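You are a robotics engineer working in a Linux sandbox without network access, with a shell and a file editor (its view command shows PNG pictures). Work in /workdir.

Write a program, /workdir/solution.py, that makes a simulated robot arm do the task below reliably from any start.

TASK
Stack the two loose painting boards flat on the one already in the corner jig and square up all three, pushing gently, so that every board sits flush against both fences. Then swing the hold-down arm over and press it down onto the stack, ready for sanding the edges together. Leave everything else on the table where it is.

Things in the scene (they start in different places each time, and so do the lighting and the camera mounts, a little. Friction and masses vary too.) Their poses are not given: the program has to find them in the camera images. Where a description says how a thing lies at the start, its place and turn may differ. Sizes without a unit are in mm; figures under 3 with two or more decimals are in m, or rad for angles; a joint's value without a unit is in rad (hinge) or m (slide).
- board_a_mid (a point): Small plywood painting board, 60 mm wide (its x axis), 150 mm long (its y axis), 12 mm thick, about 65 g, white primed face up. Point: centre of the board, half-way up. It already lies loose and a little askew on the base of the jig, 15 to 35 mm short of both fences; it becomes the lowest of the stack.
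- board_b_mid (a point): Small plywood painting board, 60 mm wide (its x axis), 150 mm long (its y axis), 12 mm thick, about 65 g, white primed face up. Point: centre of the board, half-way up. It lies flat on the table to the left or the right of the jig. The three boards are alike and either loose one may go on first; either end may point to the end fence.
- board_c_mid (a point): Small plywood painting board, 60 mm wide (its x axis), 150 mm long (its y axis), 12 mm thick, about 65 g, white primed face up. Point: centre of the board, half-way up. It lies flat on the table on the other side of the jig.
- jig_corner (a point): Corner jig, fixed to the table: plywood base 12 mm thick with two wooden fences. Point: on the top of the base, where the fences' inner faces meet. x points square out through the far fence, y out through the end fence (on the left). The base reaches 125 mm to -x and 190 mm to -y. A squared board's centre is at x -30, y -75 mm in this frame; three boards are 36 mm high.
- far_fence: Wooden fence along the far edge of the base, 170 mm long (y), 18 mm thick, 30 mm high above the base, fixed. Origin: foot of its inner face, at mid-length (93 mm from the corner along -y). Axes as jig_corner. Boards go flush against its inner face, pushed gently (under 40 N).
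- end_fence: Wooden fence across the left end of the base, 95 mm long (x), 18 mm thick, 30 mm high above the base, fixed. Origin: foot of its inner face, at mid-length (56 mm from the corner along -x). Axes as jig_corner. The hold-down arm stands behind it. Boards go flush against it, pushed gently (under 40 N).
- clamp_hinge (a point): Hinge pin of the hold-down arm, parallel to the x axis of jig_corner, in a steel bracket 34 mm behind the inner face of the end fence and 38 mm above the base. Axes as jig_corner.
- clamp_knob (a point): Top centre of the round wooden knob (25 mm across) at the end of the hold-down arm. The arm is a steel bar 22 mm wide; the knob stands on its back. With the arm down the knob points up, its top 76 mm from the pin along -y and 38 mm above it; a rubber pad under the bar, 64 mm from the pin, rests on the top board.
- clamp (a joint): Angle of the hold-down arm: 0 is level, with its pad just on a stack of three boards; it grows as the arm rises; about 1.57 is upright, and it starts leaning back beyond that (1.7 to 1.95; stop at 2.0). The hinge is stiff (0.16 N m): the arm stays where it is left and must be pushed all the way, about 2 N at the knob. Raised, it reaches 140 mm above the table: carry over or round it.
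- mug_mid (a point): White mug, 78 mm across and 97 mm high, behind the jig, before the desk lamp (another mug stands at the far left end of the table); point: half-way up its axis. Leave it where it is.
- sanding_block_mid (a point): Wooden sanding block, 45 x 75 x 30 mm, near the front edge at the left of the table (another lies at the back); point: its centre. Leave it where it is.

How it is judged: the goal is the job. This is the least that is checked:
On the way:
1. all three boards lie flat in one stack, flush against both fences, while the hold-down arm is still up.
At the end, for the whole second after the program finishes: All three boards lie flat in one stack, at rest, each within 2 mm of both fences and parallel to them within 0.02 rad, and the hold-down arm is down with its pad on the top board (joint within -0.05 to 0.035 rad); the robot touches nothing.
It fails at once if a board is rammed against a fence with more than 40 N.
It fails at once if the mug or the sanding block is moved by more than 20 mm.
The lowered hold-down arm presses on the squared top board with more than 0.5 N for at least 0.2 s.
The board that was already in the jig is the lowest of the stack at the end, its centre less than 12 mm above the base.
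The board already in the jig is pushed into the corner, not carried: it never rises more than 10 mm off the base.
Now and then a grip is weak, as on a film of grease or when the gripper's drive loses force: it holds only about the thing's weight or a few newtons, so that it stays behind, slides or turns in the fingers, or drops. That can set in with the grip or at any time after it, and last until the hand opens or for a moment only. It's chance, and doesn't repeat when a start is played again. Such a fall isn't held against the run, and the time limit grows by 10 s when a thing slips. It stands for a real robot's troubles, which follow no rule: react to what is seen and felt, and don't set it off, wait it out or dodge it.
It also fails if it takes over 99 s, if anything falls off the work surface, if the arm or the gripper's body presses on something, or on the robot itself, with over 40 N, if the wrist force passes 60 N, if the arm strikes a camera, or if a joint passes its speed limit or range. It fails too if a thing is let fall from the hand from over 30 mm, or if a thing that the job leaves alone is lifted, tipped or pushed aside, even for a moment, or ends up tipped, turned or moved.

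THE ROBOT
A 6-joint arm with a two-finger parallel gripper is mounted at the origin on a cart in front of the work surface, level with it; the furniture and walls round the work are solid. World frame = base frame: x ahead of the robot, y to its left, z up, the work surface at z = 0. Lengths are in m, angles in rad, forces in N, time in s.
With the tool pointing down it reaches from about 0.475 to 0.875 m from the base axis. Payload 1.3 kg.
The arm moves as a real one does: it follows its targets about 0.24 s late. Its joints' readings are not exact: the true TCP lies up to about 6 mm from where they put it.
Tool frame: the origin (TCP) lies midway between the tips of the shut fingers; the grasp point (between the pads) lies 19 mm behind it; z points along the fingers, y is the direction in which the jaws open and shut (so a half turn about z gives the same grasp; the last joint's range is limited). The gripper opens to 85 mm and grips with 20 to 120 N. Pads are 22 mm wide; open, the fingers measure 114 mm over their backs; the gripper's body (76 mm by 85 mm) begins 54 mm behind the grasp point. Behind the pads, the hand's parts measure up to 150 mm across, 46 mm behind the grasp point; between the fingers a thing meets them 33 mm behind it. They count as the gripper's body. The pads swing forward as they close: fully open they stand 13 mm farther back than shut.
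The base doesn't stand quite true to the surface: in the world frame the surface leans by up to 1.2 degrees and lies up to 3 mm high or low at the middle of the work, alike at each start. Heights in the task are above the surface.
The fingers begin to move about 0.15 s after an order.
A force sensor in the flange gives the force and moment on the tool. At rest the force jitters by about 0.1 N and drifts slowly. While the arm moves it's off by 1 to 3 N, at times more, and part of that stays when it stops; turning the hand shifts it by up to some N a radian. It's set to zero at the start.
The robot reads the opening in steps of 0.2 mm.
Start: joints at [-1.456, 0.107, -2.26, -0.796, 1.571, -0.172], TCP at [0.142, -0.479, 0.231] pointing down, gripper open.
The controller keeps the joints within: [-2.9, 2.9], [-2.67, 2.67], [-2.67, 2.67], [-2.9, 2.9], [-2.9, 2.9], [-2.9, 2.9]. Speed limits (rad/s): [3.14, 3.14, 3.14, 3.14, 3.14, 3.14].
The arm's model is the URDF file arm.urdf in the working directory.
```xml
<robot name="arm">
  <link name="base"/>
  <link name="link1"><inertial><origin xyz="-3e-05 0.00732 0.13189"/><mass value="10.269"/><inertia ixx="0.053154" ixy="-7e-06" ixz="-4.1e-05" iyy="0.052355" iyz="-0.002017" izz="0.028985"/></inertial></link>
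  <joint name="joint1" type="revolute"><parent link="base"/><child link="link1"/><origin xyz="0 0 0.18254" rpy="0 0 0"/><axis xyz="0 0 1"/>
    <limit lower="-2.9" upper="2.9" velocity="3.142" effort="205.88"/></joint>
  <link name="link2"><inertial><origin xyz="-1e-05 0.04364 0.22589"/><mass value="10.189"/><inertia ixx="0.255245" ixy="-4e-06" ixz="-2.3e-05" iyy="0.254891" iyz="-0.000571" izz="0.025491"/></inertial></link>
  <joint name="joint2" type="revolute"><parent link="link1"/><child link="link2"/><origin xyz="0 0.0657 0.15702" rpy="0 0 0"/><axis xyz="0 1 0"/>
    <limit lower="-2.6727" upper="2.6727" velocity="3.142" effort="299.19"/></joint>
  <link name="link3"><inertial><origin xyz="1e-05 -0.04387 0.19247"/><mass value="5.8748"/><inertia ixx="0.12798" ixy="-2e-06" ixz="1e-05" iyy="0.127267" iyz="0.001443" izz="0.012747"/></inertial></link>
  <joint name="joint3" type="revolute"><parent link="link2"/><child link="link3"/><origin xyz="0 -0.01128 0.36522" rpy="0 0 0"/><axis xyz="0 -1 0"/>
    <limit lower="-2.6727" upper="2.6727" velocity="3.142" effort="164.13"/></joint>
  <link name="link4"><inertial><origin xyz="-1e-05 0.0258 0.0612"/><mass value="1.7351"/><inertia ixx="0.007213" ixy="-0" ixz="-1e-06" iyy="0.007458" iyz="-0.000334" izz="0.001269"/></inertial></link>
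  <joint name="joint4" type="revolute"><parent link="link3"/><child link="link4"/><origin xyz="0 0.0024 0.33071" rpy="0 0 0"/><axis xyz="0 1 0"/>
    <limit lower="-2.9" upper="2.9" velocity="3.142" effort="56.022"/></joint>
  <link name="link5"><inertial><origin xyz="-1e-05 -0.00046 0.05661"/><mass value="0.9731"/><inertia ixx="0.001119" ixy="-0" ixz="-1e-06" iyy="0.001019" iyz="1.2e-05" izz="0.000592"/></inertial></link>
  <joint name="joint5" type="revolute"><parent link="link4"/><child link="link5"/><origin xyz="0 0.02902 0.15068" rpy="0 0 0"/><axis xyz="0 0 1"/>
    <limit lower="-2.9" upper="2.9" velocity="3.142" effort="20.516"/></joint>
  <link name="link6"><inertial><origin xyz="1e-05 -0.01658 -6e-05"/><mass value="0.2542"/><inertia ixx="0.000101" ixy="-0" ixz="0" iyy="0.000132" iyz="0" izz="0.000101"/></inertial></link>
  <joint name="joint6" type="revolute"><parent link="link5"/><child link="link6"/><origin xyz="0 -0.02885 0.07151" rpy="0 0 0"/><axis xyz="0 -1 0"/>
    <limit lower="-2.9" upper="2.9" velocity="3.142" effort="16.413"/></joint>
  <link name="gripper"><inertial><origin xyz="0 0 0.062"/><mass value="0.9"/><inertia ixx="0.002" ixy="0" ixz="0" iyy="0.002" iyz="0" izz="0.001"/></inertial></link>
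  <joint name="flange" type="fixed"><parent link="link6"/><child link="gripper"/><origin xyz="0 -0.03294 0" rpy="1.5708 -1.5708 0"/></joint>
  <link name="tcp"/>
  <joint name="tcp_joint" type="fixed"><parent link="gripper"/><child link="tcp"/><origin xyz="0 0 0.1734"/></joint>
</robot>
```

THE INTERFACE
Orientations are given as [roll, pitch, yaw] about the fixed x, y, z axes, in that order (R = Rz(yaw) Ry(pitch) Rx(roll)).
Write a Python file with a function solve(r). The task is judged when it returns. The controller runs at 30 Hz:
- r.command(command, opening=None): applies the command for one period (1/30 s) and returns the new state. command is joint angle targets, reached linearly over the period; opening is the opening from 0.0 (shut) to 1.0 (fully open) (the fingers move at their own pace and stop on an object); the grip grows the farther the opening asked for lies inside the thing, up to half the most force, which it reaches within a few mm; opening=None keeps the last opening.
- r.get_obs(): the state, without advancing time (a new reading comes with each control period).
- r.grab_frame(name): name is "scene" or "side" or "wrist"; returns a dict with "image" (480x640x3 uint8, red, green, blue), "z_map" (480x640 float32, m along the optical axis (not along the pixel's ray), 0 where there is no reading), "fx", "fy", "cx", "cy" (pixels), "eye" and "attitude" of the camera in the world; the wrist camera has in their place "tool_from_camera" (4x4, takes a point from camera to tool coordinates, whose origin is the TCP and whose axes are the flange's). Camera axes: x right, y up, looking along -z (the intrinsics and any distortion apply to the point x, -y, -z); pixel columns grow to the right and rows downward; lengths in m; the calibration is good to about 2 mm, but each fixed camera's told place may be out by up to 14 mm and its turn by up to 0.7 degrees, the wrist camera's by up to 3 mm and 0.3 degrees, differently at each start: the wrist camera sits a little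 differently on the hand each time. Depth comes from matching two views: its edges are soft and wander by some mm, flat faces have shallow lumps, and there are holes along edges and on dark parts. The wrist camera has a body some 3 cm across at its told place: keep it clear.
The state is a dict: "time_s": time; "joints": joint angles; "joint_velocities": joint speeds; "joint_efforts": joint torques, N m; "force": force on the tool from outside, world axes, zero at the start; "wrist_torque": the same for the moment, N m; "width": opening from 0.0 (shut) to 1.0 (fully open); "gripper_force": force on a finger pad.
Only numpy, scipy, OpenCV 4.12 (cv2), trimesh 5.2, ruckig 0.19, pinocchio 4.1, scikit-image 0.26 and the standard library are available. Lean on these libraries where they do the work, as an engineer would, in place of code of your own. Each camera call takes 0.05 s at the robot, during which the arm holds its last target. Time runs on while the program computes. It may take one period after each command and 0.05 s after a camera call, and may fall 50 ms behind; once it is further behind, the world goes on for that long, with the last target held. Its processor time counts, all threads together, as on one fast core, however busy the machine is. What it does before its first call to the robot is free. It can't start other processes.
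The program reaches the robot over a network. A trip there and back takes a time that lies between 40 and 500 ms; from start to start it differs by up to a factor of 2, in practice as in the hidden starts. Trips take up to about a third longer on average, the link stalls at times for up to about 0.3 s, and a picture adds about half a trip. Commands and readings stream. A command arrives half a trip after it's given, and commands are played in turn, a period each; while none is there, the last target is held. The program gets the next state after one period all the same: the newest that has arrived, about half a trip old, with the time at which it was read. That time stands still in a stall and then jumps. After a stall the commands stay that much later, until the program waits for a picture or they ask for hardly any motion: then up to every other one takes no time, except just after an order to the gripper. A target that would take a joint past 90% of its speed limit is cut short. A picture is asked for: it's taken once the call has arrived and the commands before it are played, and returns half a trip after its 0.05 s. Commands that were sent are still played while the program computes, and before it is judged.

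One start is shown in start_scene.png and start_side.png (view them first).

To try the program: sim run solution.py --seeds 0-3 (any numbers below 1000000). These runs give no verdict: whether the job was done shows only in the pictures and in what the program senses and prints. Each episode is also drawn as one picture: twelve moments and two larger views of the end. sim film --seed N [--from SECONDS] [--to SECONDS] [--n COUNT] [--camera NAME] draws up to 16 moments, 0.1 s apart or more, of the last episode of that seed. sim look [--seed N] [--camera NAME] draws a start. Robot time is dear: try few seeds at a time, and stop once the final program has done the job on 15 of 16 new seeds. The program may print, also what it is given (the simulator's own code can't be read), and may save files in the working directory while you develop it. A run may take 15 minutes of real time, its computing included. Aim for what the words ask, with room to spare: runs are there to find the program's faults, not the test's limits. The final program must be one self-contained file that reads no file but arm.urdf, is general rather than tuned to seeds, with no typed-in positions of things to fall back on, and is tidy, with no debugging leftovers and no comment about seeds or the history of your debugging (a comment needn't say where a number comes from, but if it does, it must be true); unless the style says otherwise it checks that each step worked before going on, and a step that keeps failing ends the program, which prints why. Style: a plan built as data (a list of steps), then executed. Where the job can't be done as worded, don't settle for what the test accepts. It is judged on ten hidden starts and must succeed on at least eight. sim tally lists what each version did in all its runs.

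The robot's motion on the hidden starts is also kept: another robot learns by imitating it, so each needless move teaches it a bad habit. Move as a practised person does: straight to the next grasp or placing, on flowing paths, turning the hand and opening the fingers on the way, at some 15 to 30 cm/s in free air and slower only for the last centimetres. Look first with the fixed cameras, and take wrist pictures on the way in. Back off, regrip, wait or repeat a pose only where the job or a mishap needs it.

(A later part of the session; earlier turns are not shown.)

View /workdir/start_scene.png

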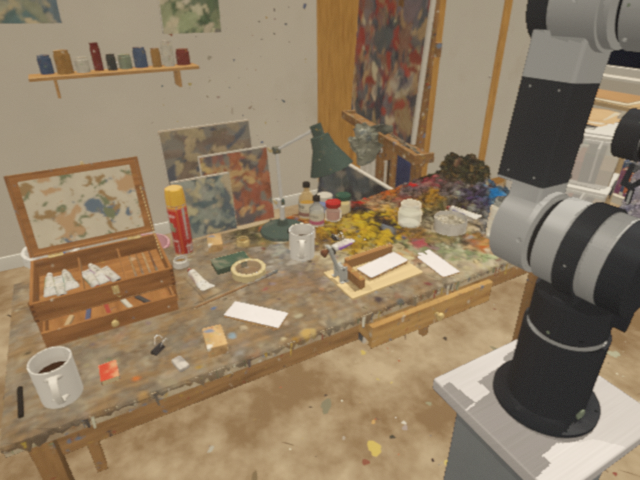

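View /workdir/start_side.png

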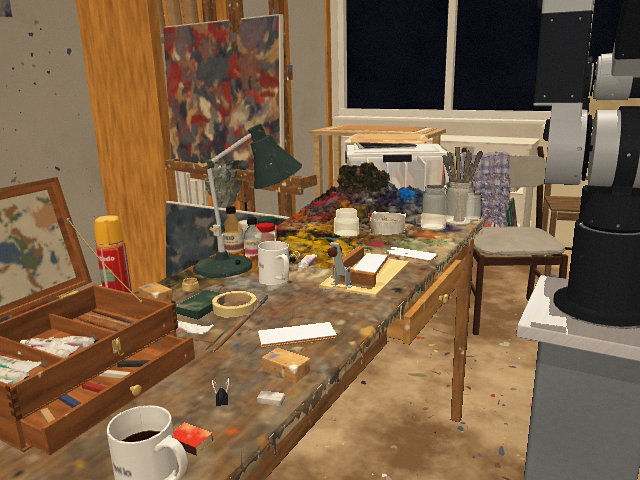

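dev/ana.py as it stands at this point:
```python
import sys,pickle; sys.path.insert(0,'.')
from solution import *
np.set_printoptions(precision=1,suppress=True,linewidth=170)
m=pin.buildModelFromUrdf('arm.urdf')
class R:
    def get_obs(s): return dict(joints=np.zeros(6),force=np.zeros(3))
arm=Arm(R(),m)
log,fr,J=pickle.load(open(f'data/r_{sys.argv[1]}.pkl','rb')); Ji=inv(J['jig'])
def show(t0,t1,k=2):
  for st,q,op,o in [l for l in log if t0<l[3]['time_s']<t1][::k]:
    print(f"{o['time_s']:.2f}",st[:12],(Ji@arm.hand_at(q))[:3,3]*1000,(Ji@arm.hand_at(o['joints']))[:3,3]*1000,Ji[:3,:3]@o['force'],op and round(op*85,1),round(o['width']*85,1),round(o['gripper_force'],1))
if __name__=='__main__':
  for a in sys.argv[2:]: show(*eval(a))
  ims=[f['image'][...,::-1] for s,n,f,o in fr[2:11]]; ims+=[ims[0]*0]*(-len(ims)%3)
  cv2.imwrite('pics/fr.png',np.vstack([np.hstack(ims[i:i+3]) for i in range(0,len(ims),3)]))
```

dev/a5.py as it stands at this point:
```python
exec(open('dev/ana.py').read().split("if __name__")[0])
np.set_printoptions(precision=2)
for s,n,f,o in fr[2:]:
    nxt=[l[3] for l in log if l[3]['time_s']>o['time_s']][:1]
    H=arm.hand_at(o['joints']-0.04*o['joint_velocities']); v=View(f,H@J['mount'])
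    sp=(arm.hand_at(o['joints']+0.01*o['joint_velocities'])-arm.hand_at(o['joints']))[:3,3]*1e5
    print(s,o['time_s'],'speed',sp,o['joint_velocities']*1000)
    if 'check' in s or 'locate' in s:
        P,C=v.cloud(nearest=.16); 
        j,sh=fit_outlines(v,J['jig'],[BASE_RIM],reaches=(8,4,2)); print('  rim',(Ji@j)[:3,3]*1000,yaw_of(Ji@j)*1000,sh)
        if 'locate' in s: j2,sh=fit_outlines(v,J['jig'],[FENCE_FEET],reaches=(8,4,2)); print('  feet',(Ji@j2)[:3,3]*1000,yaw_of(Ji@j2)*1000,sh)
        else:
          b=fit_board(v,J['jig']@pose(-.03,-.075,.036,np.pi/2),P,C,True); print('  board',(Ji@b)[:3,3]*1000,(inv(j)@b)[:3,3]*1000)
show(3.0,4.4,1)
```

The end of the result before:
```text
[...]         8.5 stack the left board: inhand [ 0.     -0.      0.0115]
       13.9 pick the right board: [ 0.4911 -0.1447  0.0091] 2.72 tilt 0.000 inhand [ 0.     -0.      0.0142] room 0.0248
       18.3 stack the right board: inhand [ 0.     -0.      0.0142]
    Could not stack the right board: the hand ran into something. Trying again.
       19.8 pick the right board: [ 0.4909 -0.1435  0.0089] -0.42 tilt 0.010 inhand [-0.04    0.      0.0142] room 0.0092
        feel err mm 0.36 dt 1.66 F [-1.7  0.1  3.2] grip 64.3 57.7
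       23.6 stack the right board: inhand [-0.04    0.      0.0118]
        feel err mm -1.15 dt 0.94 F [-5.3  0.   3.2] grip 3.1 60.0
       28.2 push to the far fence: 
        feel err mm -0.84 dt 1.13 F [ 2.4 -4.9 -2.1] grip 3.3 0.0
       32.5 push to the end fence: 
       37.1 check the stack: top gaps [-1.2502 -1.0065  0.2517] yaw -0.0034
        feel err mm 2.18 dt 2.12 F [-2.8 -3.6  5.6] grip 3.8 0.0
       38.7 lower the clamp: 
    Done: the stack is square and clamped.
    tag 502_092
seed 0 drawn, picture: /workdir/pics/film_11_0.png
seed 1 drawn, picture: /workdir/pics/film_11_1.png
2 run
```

View /workdir/pics/film_11_1.png

```bash
cd /workdir; python dev/ana.py 502_092 17.4,20.2,1 40,47.5,3; python dev/a5.py 502_092 | head -13;  python dev/a5.py 699_885 | head -13; sim film --seed 1 --from 40 --to 47 --n 12 --camera side
```

View /workdir/pics/fr.png

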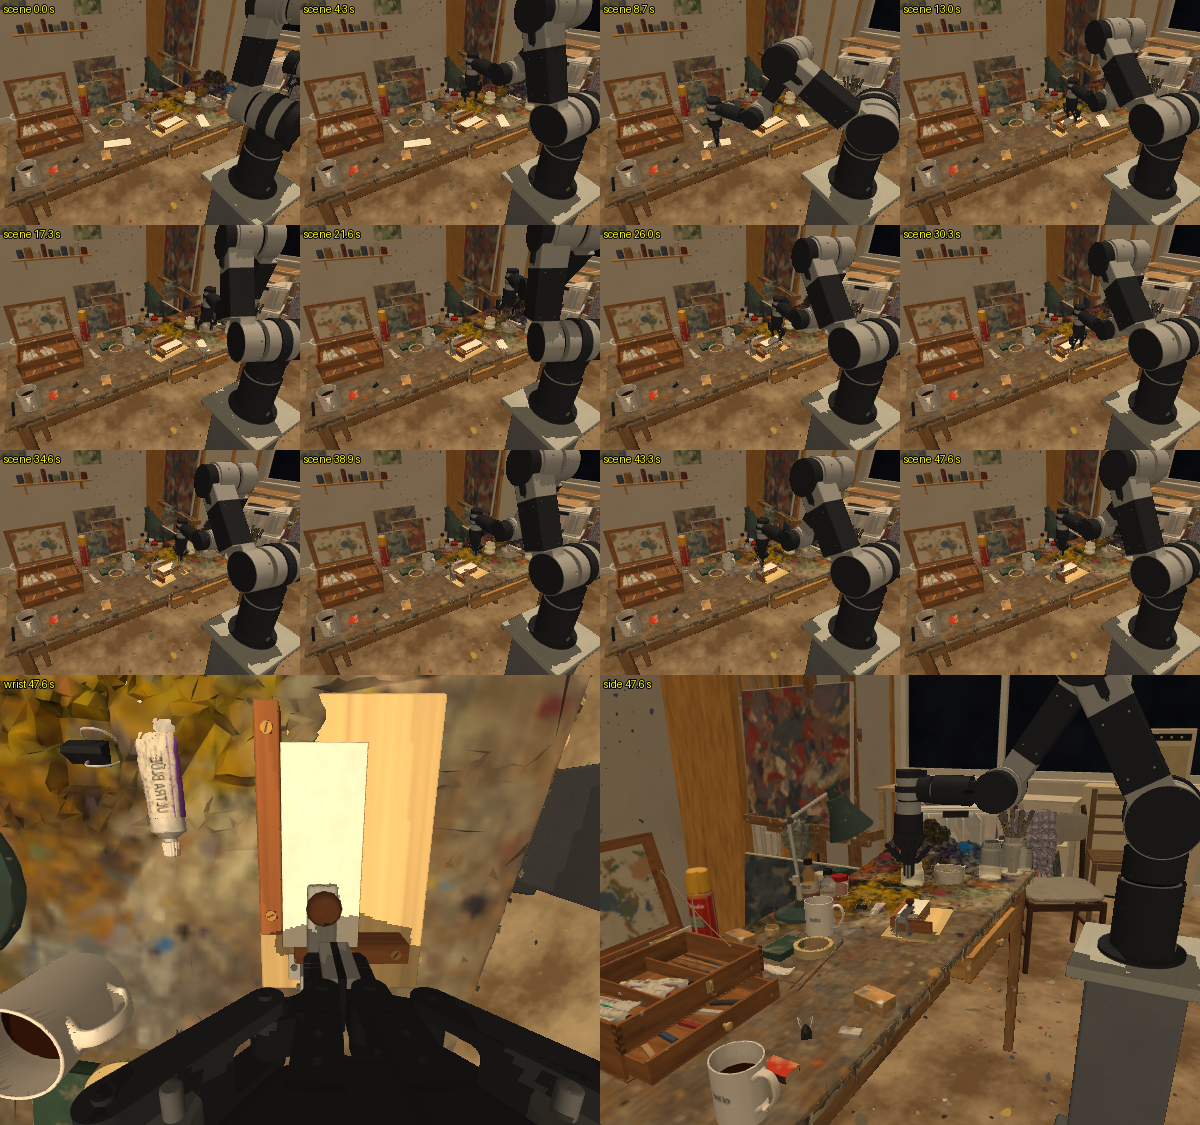

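```text
17.43 pick the rig [-159.7 -280.7    4.2] [-161.3 -280.    78.1] [1.9 2.6 0.2] None 72.0 0.0
17.44 pick the rig [-159.7 -280.7    1.6] [-161.  -280.3   74.6] [2.4 3.1 1.2] None 72.0 0.0
17.48 pick the rig [-159.7 -280.7   -0.7] [-160.6 -280.7   67. ] [3.3 2.5 0.6] None 72.0 0.0
17.52 pick the rig [-159.7 -280.7   -3.1] [-160.4 -281.    57. ] [3.6 3.2 0.2] None 72.0 0.0
17.52 pick the rig [-159.7 -280.7   -5.4] [-160.4 -281.    57. ] [3.6 3.2 0.2] None 72.0 0.0
17.58 pick the rig [-159.7 -280.7   -7.7] [-160.6 -281.1   41.3] [ 3.1  3.3 -0.3] None 72.0 0.0
17.62 pick the rig [-159.7 -280.7  -10. ] [-160.8 -281.    34. ] [ 1.8  3.9 -1. ] None 72.0 0.0
17.66 pick the rig [-159.7 -280.7  -11.9] [-161.1 -280.9   25.9] [ 1.6  3.5 -0.8] None 72.0 0.0
17.68 pick the rig [-159.7 -280.7  -13.4] [-161.2 -280.8   21.5] [ 1.7  3.2 -0.5] None 72.0 0.0
17.73 pick the rig [-159.7 -280.7  -14.2] [-161.3 -280.7   15.2] [ 3.7  5.  -0.1] None 72.0 0.0
17.76 pick the rig [-159.7 -280.7  -14.5] [-161.4 -280.6   10.9] [2.3 3.6 0. ] None 72.0 0.0
17.79 pick the rig [-159.7 -280.7  -14.6] [-161.4 -280.6    7.2] [2.9 3.3 0.1] None 72.0 0.0
17.82 pick the rig [-159.7 -280.7  -14.7] [-161.2 -280.7    4. ] [3.1 3.8 0. ] None 72.0 0.0
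17.86 pick the rig [-159.7 -280.7  -14.7] [-161.1 -280.7    1. ] [4.  3.2 1. ] None 72.0 0.0
17.89 pick the rig [-159.7 -280.7  -14.7] [-161.  -280.8   -1.7] [3.2 3.8 0.8] None 72.0 0.0
17.92 pick the rig [-159.7 -280.7  -14.7] [-161.  -280.8   -3.7] [3.1 3.2 0.1] None 72.0 0.0
17.96 pick the rig [-159.7 -280.7  -14.7] [-161.  -280.8   -6.7] [ 2.3  3.4 -0.9] 55.0 72.0 0.0
17.99 pick the rig [-159.7 -280.7  -14.7] [-161.  -280.8   -8.7] [ 2.   3.2 -0.1] 55.0 72.0 0.0
18.02 pick the rig [-159.7 -280.7  -14.7] [-160.9 -280.7  -10.3] [ 2.5  3.4 -0.2] 55.0 72.0 0.0
18.04 pick the rig [-159.7 -280.7  -14.7] [-160.8 -280.7  -11. ] [ 2.5  3.6 -0.3] 55.0 72.0 0.0
18.07 pick the rig [-159.7 -280.7  -14.7] [-160.6 -280.7  -11.9] [2.7 3.7 0.6] 55.0 72.0 0.0
18.12 pick the rig [-159.7 -280.7  -14.7] [-160.4 -280.7  -12.9] [2.6 2.5 0.5] 55.0 72.0 0.0
18.14 pick the rig [-159.7 -280.7  -14.7] [-160.3 -280.8  -13.1] [2.8 2.4 0.2] 55.0 72.0 0.0
18.18 pick the rig [-159.7 -280.7  -14.7] [-160.  -280.8  -13.3] [2.6 2.4 0.6] 55.0 72.0 0.0
18.23 pick the rig [-159.7 -280.7  -14.7] [-159.8 -280.9  -13.5] [2.2 2.2 0.9] 55.0 70.6 0.0
18.26 pick the rig [-159.7 -280.7  -14.7] [-159.6 -280.9  -13.6] [2.9 2.3 0.7] 55.0 66.3 0.0
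18.29 pick the rig [-159.7 -280.7  -14.7] [-159.6 -280.9  -13.7] [2.6 2.3 0.5] 55.0 61.5 0.0
18.32 pick the rig [-159.7 -280.7  -14.7] [-159.4 -281.2  -13.3] [-6.6  9.  21.2] 55.0 58.2 49.2
18.35 stack the ri [-159.7 -280.7  -14.6] [-159.  -281.2  -13.1] [2.1 2.7 0.4] None 57.7 63.9
18.39 stack the ri [-159.7 -280.7  -14.3] [-158.8 -281.3  -13.1] [3.6 2.2 4.3] None 57.7 64.4
18.41 stack the ri [-159.7 -280.7  -13.5] [-158.7 -281.4  -13.1] [0.6 4.4 5.7] None 57.7 64.5
18.43 stack the ri [-159.7 -280.7  -12. ] [-158.7 -281.3  -13.1] [0.6 4.3 5.4] None 57.7 64.5
18.48 stack the ri [-159.7 -280.7   -9.7] [-158.7 -281.3  -13.1] [-0.9  4.9  8.9] None 57.7 64.9
18.52 stack the ri [-159.7 -280.7   -6.7] [-158.7 -281.4  -13.1] [-1.3  5.3 10.6] None 57.7 65.0
18.55 stack the ri [-159.7 -280.7   -3.5] [-158.7 -281.4  -13.1] [-1.4  5.3 10. ] None 57.7 65.0
18.57 stack the ri [-159.7 -280.7    0.1] [-158.7 -281.3  -13.1] [-1.5  5.3 10.3] None 57.7 65.0
18.62 stack the ri [-159.7 -280.7    4.1] [-158.7 -281.3  -13.1] [-1.5  5.   9.9] None 57.7 65.0
18.64 stack the ri [-159.7 -280.7    8.8] [-158.8 -281.3  -13.1] [-1.2  5.1 10.2] None 57.7 65.0
18.68 stack the ri [-159.7 -280.7   14.5] [-158.7 -281.3  -13.1] [-0.8  4.7  8.7] None 57.7 64.9
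18.71 stack the ri [-159.7 -280.7   21.1] [-158.7 -281.3  -13.1] [2.3 2.2 1.6] None 57.7 64.1
18.76 stack the ri [-159.7 -280.7   28.3] [-159.3 -281.   -12.8] [ 2.3  2.4 -0.7] None 57.7 64.0
18.79 stack the ri [-159.6 -280.5   35.7] [-159.7 -280.7  -11.9] [ 2.   3.2 -1.4] None 57.7 64.0
18.82 stack the ri [-159.6 -280.5   27.8] [-159.9 -280.4  -10.2] [ 2.8  2.8 -1. ] None 57.7 64.0
18.86 stack the ri [-159.7 -280.5   19.9] [-160.  -280.3   -7.8] [ 2.4  3.1 -0.7] None 57.7 64.0
18.89 stack the ri [-159.7 -280.6   11.9] [-160.  -280.3   -4.9] [ 1.6  2.8 -0.7] None 57.7 64.0
18.92 stack the ri [-159.7 -280.6    4. ] [-160.  -280.4   -2.4] [ 2.4  2.6 -1.1] None 57.7 64.0
18.95 stack the ri [-159.7 -280.6   -3.9] [-159.9 -280.4    1.4] [ 3.1  2.5 -2.2] None 57.7 64.0
18.99 stack the ri [-159.7 -280.7  -11.9] [-159.9 -280.3    7. ] [ 2.1  3.4 -2. ] None 57.7 64.0
19.01 stack the ri [-159.7 -280.7  -11.9] [-159.8 -280.3    9.5] [ 1.6  3.1 -2.2] None 57.7 64.0
19.03 stack the ri [-159.7 -280.7  -11.9] [-159.4 -280.5   13.5] [ 1.   3.4 -0.9] None 57.7 64.0
19.09 stack the ri [-159.7 -280.7  -11.9] [-157.1 -281.8   21.6] [2.9 2.6 1.4] None 57.7 64.0
19.12 stack the ri [-159.7 -280.7  -11.9] [-156.3 -282.5   23.2] [2.6 2.4 2.2] None 57.7 64.0
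19.16 stack the ri [-159.7 -280.7  -11.9] [-156.6 -282.5   21.9] [1.9 2.1 1.6] None 57.7 64.0
19.19 stack the ri [-159.7 -280.7  -11.9] [-157.5 -281.9   18.3] [1.6 2.8 1. ] None 57.7 64.0
19.23 stack the ri [-159.7 -280.7  -11.9] [-158.1 -281.3   13.3] [3.6 2.5 1.1] None 57.7 64.0
19.25 stack the ri [-159.7 -280.7  -11.9] [-158.8 -280.9    9. ] [4.2 2.7 0.4] None 57.7 64.0
19.28 stack the ri [-159.7 -280.7  -11.9] [-160.1 -280.3    3.4] [ 3.8  2.7 -2. ] None 57.7 64.0
19.32 stack the ri [-159.7 -280.7  -11.9] [-161.2 -279.6   -2.5] [ 2.1  1.8 -1.5] None 57.7 64.0
19.35 stack the ri [-159.7 -280.7  -11.9] [-161.6 -279.2   -5.1] [ 2.7  3.3 -2. ] None 57.7 64.0
19.39 stack the ri [-159.7 -280.7  -11.9] [-161.7 -278.9   -8. ] [ 3.   2.1 -1.7] None 57.7 64.0
19.43 stack the ri [-159.7 -280.7  -11.9] [-161.5 -279.2   -9.3] [ 2.7  2.8 -0.9] None 57.7 64.0
19.46 stack the ri [-159.7 -280.7  -11.9] [-161.2 -279.6  -10.1] [ 2.6  2.1 -0.5] None 57.7 64.0
19.49 stack the ri [-159.7 -280.7  -11.9] [-160.7 -279.9  -10.4] [ 2.4  2.4 -0.1] None 57.7 64.0
19.52 stack the ri [-159.7 -280.7  -11.9] [-160.3 -280.   -10.6] [ 2.2  2.2 -0.7] 68.0 57.7 64.0
19.56 stack the ri [-159.7 -280.7  -11.9] [-160.  -280.3  -10.6] [ 2.4  2.7 -0.5] 68.0 57.7 64.0
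19.59 stack the ri [-159.7 -280.7  -11.9] [-159.8 -280.5  -10.7] [ 2.1  2.4 -0.5] 68.0 57.7 64.0
19.62 stack the ri [-159.7 -280.7  -11.9] [-159.7 -280.6  -10.7] [ 1.9  2.7 -0.3] 68.0 57.7 64.0
19.66 stack the ri [-159.7 -280.7  -11.9] [-159.6 -280.6  -10.8] [ 1.7  3.  -0. ] 68.0 57.7 64.0
19.69 stack the ri [-159.7 -280.7  -11.9] [-159.5 -280.7  -10.9] [1.7 2.8 0.1] 68.0 57.7 64.0
19.73 stack the ri [-159.7 -280.7  -11.9] [-159.5 -280.7  -10.9] [ 1.7  3.2 -0.5] 68.0 57.7 64.0
19.76 stack the ri [-159.7 -280.7  -11.9] [-159.5 -280.8  -11.1] [ 1.9  2.9 -0.4] 68.0 57.7 64.0
19.79 stack the ri [-159.7 -280.7  -11.9] [-159.5 -280.7  -11.1] [ 1.9  2.7 -0.6] 68.0 58.2 45.9
19.82 pick the rig [-159.7 -280.7  -11.8] [-159.5 -280.7  -11.2] [1.8 2.8 0.2] None 62.3 0.0
19.85 pick the rig [-159.7 -280.7  -11.4] [-159.5 -280.7  -11.2] [1.8 2.8 0.1] None 65.8 0.0
19.88 pick the rig [-159.7 -280.7  -10.6] [-159.4 -280.8  -11.2] [2.1 2.6 0.1] None 67.7 0.0
19.90 pick the rig [-159.7 -280.7   -9.1] [-159.4 -280.8  -11.2] [ 1.8  2.7 -0.2] None 67.9 0.0
19.93 pick the rig [-159.7 -280.7   -6.6] [-159.4 -280.8  -11.3] [1.8 2.6 0.2] None 68.1 0.0
19.98 pick the rig [-159.7 -280.7   -3.1] [-159.5 -280.7  -11.5] [1.8 2.9 0.2] None 68.1 0.0
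20.02 pick the rig [-159.7 -280.7    1.4] [-159.5 -280.7  -11.5] [1.9 2.8 0. ] None 68.1 0.0
20.06 pick the rig [-159.7 -280.7    6.9] [-159.6 -280.7  -11.6] [1.5 3.  0.1] None 68.1 0.0
20.08 pick the rig [-159.7 -280.7   13.4] [-159.6 -280.7  -11.6] [ 1.7  2.7 -0. ] None 68.1 0.0
20.12 pick the rig [-159.7 -280.7   20.8] [-159.6 -280.7  -11.6] [1.8 3.  0. ] None 68.1 0.0
20.15 pick the rig [-159.7 -280.7   29.1] [-159.5 -280.7  -11.5] [ 1.8  2.7 -0.3] None 68.1 0.0
20.19 pick the rig [-159.7 -280.7   38.1] [-159.6 -280.7  -11.2] [ 1.6  3.1 -0.4] None 68.1 0.0
40.01 lower the cl [-30.4 117.1 113.5] [-34.   17.8 149.9] [-0.4 -1.  -1.7] None 0.0 0.0
40.11 lower the cl [-30.4 117.1  98.6] [-31.3  45.2 150.9] [-1.3  0.9 -1.2] None 0.0 0.0
40.20 lower the cl [-30.4 117.1  85.9] [-30.3  69.6 151.3] [-0.5  2.  -0.6] None 0.0 0.0
40.31 lower the cl [-30.4 115.1  81.1] [-29.7  93.5 148.8] [1.  0.9 1. ] None 0.0 0.0
40.41 lower the cl [-30.4 110.2  87.3] [-29.9 106.9 140. ] [0.6 0.5 1.6] None 0.0 0.0
40.49 lower the cl [-30.4 103.4  94.5] [-30.3 111.8 128.9] [-0.   0.3 -0.2] None 0.0 0.0
40.60 lower the cl [-30.4  95.7 100.9] [-30.1 114.9 113.8] [ 0.5  0.6 -0.1] None 0.0 0.0
40.71 lower the cl [-30.4  87.4 106.4] [-29.9 116.   98.9] [-0.5 -0.2 -1.2] None 0.0 0.0
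40.81 lower the cl [-30.4  78.5 111.1] [-30.8 115.8  88.2] [-0.1  0.5 -0.4] None 0.0 0.0
40.90 lower the cl [-30.4  69.4 115.2] [-31.5 114.2  85.5] [ 0.4  1.3 -0.2] None 0.0 0.0
41.01 lower the cl [-30.4  60.  118.6] [-30.3 109.1  89.8] [ 0.5  1.6 -0.5] None 0.0 0.0
41.11 lower the cl [-30.4  50.3 120.9] [-29.5 102.8  96.4] [ 0.3  1.4 -0.7] None 0.0 0.9
41.21 lower the cl [-30.4  40.4 122.1] [-29.6  96.1 102.1] [ 0.2  2.1 -0.6] None -0.0 1.2
41.31 lower the cl [-30.4  30.4 121.5] [-29.6  88.1 107.3] [0.7 3.8 0.9] None 0.0 1.7
41.41 lower the cl [-30.4  20.7 119.2] [-29.6  79.4 111.9] [-2.   4.3  3.3] None 0.0 2.0
41.46 lower the cl [-30.4  11.3 115.8] [-29.6  74.6 113.9] [-1.5  3.7  4.8] None 0.0 2.0
41.60 lower the cl [-30.4   2.3 111.5] [-29.8  60.5 118.2] [0.9 1.9 0.4] None -0.0 1.2
41.71 lower the cl [-30.4  -6.5 106.8] [-30.2  49.9 120.1] [0.4 3.3 0. ] None -0.0 0.9
41.81 lower the cl [-30.4 -14.8 101.3] [-30.4  40.1 120.8] [-0.2  2.1  0.7] None -0.0 0.8
41.90 lower the cl [-30.4 -21.   96.7] [-30.5  31.1 120.2] [1.2 2.9 0.8] None -0.0 0.9
42.01 lower the cl [-30.4 -24.   94.2] [-30.3  20.8 118.9] [-0.7  3.   1.8] None 0.0 0.9
42.11 lower the cl [-30.4 -26.5  91.8] [-30.1  11.2 115.8] [-2.6  0.7  3.7] None 0.0 1.5
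42.21 lower the cl [-30.4 -29.1  89.4] [-29.9   1.9 111.6] [-2.2  0.4  4.3] None 0.0 1.7
42.28 lower the cl [-30.4 -31.4  86.8] [-30.   -4.7 107.9] [-0.3 -0.2  4.9] None 0.0 1.5
42.41 lower the cl [-30.4 -33.6  84. ] [-30.3 -14.2 101.3] [-0.1  0.9  1.9] None -0.0 0.9
42.51 lower the cl [-30.4 -35.6  81.2] [-30.6 -19.2  97.1] [1.1 1.3 1.3] None -0.0 0.6
42.60 lower the cl [-30.4 -37.5  78.6] [-30.6 -22.6  94.4] [-0.4  1.5  1.5] None -0.0 0.6
42.71 lower the cl [-30.4 -38.1  77.8] [-30.5 -25.9  91.8] [-0.6  1.3  1.5] None 0.0 0.6
42.81 lower the cl [-30.4 -38.1  77.8] [-30.3 -28.5  89.5] [0.1 0.5 0.9] None 0.0 0.6
42.91 lower the cl [-30.4 -38.1  77.8] [-30.3 -31.   86.9] [-0.2  1.2  1.2] None 0.0 0.6
43.01 lower the cl [-30.4 -38.1  77.8] [-30.3 -33.3  84. ] [-0.2  0.9  1.5] None 0.0 0.6
43.11 lower the cl [-30.4 -38.1  77.8] [-30.4 -35.4  81.3] [-0.6  1.7  1.2] None -0.0 0.6
43.18 lower the cl [-30.4 -38.1  77.8] [-30.5 -36.6  79.6] [0.6 1.8 1.7] None -0.0 0.6
43.30 lower the cl [-30.4 -38.1  77.5] [-30.5 -37.5  78.4] [0.  1.9 1.3] None -0.0 0.5
43.41 lower the cl [-30.4 -38.1  77. ] [-30.4 -37.8  78.1] [-0.4  1.4  1.4] None 0.0 0.5
43.51 lower the cl [-30.4 -38.1  76.6] [-30.4 -37.9  78. ] [-0.2  1.6  1.5] None 0.0 0.6
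43.61 lower the cl [-30.4 -38.1  76.5] [-30.4 -38.   77.8] [-0.3  1.1  1.2] None 0.0 0.6
43.71 lower the cl [-30.4 -38.1  76.1] [-30.4 -38.2  77.3] [-0.2  0.1  1.4] None 0.0 0.7
43.81 lower the cl [-30.4 -38.1  75.7] [-30.4 -38.3  77. ] [ 0.3 -0.3  1.5] None 0.0 0.8
43.90 lower the cl [-30.4 -38.1  75.4] [-30.4 -38.4  76.7] [-0.1 -0.9  1.8] None 0.0 0.9
44.00 lower the cl [-30.4 -38.1  75.2] [-30.4 -38.5  76.4] [-0.6 -1.1  2.5] None 0.0 1.0
44.10 lower the cl [-30.4 -38.1  74.8] [-30.4 -38.6  76.1] [-0.4 -1.7  2.8] None 0.0 1.1
44.21 lower the cl [-30.4 -38.1  74.4] [-30.4 -38.5  75.8] [-0.1 -1.1  2.8] None 0.0 1.1
44.31 lower the cl [-30.4 -38.1  74.1] [-30.4 -38.4  75.5] [ 0.2 -1.3  2.3] None -0.0 1.1
44.41 lower the cl [-30.4 -38.1  73.7] [-30.4 -38.4  75.1] [-0.1 -1.4  2.4] None -0.0 1.1
44.51 lower the cl [-30.4 -38.1  73.3] [-30.4 -38.4  74.7] [ 0.4 -1.   2.6] None -0.0 1.1
44.61 lower the cl [-30.4 -38.1  72.9] [-30.5 -38.3  74.3] [ 0.5 -1.6  1.9] None -0.0 1.1
44.70 lower the cl [-30.4 -38.1  72.4] [-30.5 -38.4  74. ] [ 0.1 -1.5  2.2] None -0.0 1.5
44.81 lower the cl [-30.4 -38.1  72.2] [-30.3 -38.4  73.9] [-1.7 -1.2  5.4] None 0.0 3.0
44.91 lower the cl [-30.4 -38.1  72.1] [-30.2 -38.4  73.7] [-4.7 -1.3  9.4] None 0.0 4.7
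44.98 lower the cl [-30.4 -38.1  72.1] [-30.1 -38.4  73.7] [-6.4 -1.3 11.4] None 0.0 5.8
45.11 lower the cl [-30.4 -38.1  72.1] [-29.8 -38.4  73.6] [-5.7 -0.9 12.4] None 0.0 6.4
45.19 lower the cl [-30.4 -38.1  72.2] [-29.7 -38.4  73.6] [-7.6 -0.7 13.8] None 0.0 7.0
45.30 lower the cl [-30.4 -38.1  74.9] [-29.7 -38.4  73.6] [-8.  -0.6 14.8] None 0.0 7.4
45.41 lower the cl [-30.4 -38.1  85.3] [-29.7 -38.4  73.6] [-8.1 -0.3 14.9] None 0.0 7.5
45.51 lower the cl [-30.4 -38.1 103.2] [-29.7 -38.4  73.6] [-8.3 -0.5 14.7] None 0.0 7.5
45.61 lower the cl [-30.4 -38.1 120.5] [-30.1 -38.4  73.9] [ 1.1 -1.8  3. ] None 0.0 1.5
45.70 lower the cl [-30.4 -38.1 129.9] [-32.3 -37.4  76.7] [-0.7 -0.6 -2.2] None 0.0 0.0
45.81 lower the cl [-30.4 -38.1 132. ] [-31.2 -37.6  91.4] [-0.3 -0.4 -0.1] None 0.0 0.0
45.88 lower the cl [-30.4 -38.1 132.1] [-31.1 -37.3 101.8] [-1.4 -0.3 -0.5] None 0.0 0.0
46.01 lower the cl [-30.4 -38.1 132.1] [-30.1 -37.1 120.2] [-0.1 -0.8 -0. ] None 0.0 0.0
46.10 lower the cl [-30.4 -38.1 132.1] [-30.1 -37.2 126.7] [ 0.3  1.4 -0.5] None 0.0 0.0
locate the jig 4.3083 speed [ 0.69  2.6  -0.08] [ 4.63  2.48  2.43 -1.03  0.62 -0.07]
  rim [1.33 1.2  0.  ] -4.298335914820175 0.6987951807228916
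  feet [0.03 0.2  0.  ] 0.09809663598936352 1.0
pick the left board 6.7417 speed [0.83 3.11 0.54] [ 3.9   3.95  7.63  1.38 -1.19 -6.31]
stack the left board 11.6083 speed [  6.1   -0.3  -43.52] [  -0.01  154.79   23.67 -159.44    0.42  -11.36]
pick the right board 16.7167 speed [-1.57 -1.31 -2.81] [-3.83  6.04 -0.18 -1.09  0.1   8.18]
pick the right board 21.6667 speed [ 2.34 -1.49  5.04] [-0.58 -7.03  8.41  9.81  0.01 -0.77]
stack the right board 25.675 speed [  5.5   12.76 -33.29] [ 24.11 108.35  32.66 -76.88  -0.37 138.74]
check the stack 38.7417 speed [-2.24  2.99  2.25] [ 5.88 -9.78 -5.74  3.55 -1.3   5.65]
  rim [-0.94 -0.06  0.  ] 0.9545106873593161 0.6144578313253012
  board [-32.11 -76.1   36.16] [-31.24 -76.01  36.16]
3.02 locate the j [-113.9  -150.19  175.14] [-155.88 -248.13  182.9 ] [ 3.    3.04 -0.16] 72.0 72.0 0.0
3.05 locate the j [-110.7  -141.9   174.46] [-151.89 -240.23  182.23] [ 2.15  1.81 -1.02] 72.0 72.0 0.0
locate the jig 3.9917 speed [1.59 4.83 0.27] [ 9.36  5.35  6.32 -1.58  0.52  2.47]
  rim [0.43 0.6  0.  ] 0.34685116793617216 0.6626506024096386
  feet [0.01 0.51 0.  ] 1.2217719393440507 1.0
pick the left board 6.3833 speed [1.42 2.27 2.99] [  1.86  -1.25   7.8    6.28   0.98 -15.97]
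stack the left board 10.9833 speed [  2.36   0.09 -62.51] [  -0.65  224.02   26.53 -219.96    1.37   -6.18]
pick the right board 15.2917 speed [-1.25 -5.77  0.17] [-10.64   0.53   5.28   5.96  -0.7   11.34]
stack the right board 19.4833 speed [ -3.08  15.65 -42.87] [ 30.2  132.52  34.65 -77.07  -0.77 -60.55]
check the stack 32.4167 speed [-2.88  5.27  3.49] [ 10.9  -14.32  -2.57  12.96  -0.49  11.82]
  rim [-0.   -0.84 -0.  ] 0.9456667097652023 0.40963855421686746
  board [-30.64 -76.81  36.79] [-30.71 -75.94  36.79]
3.03 locate the j [-105.26 -149.98  173.45] [-108.71 -242.35  181.62] [-4.79 -3.15  1.65] 72.0 72.0 0.0
3.06 locate the j [-104.84 -141.1   172.77] [-108.49 -235.57  180.97] [-5.01 -2.35  1.04] 72.0 72.0 0.0
3.10 locate the j [-104.43 -132.48  172.12] [-108.39 -224.24  179.62] [-5.35 -1.22  0.27] 72.0 72.0 0.0
picture: /workdir/pics/part_1_1.png
```

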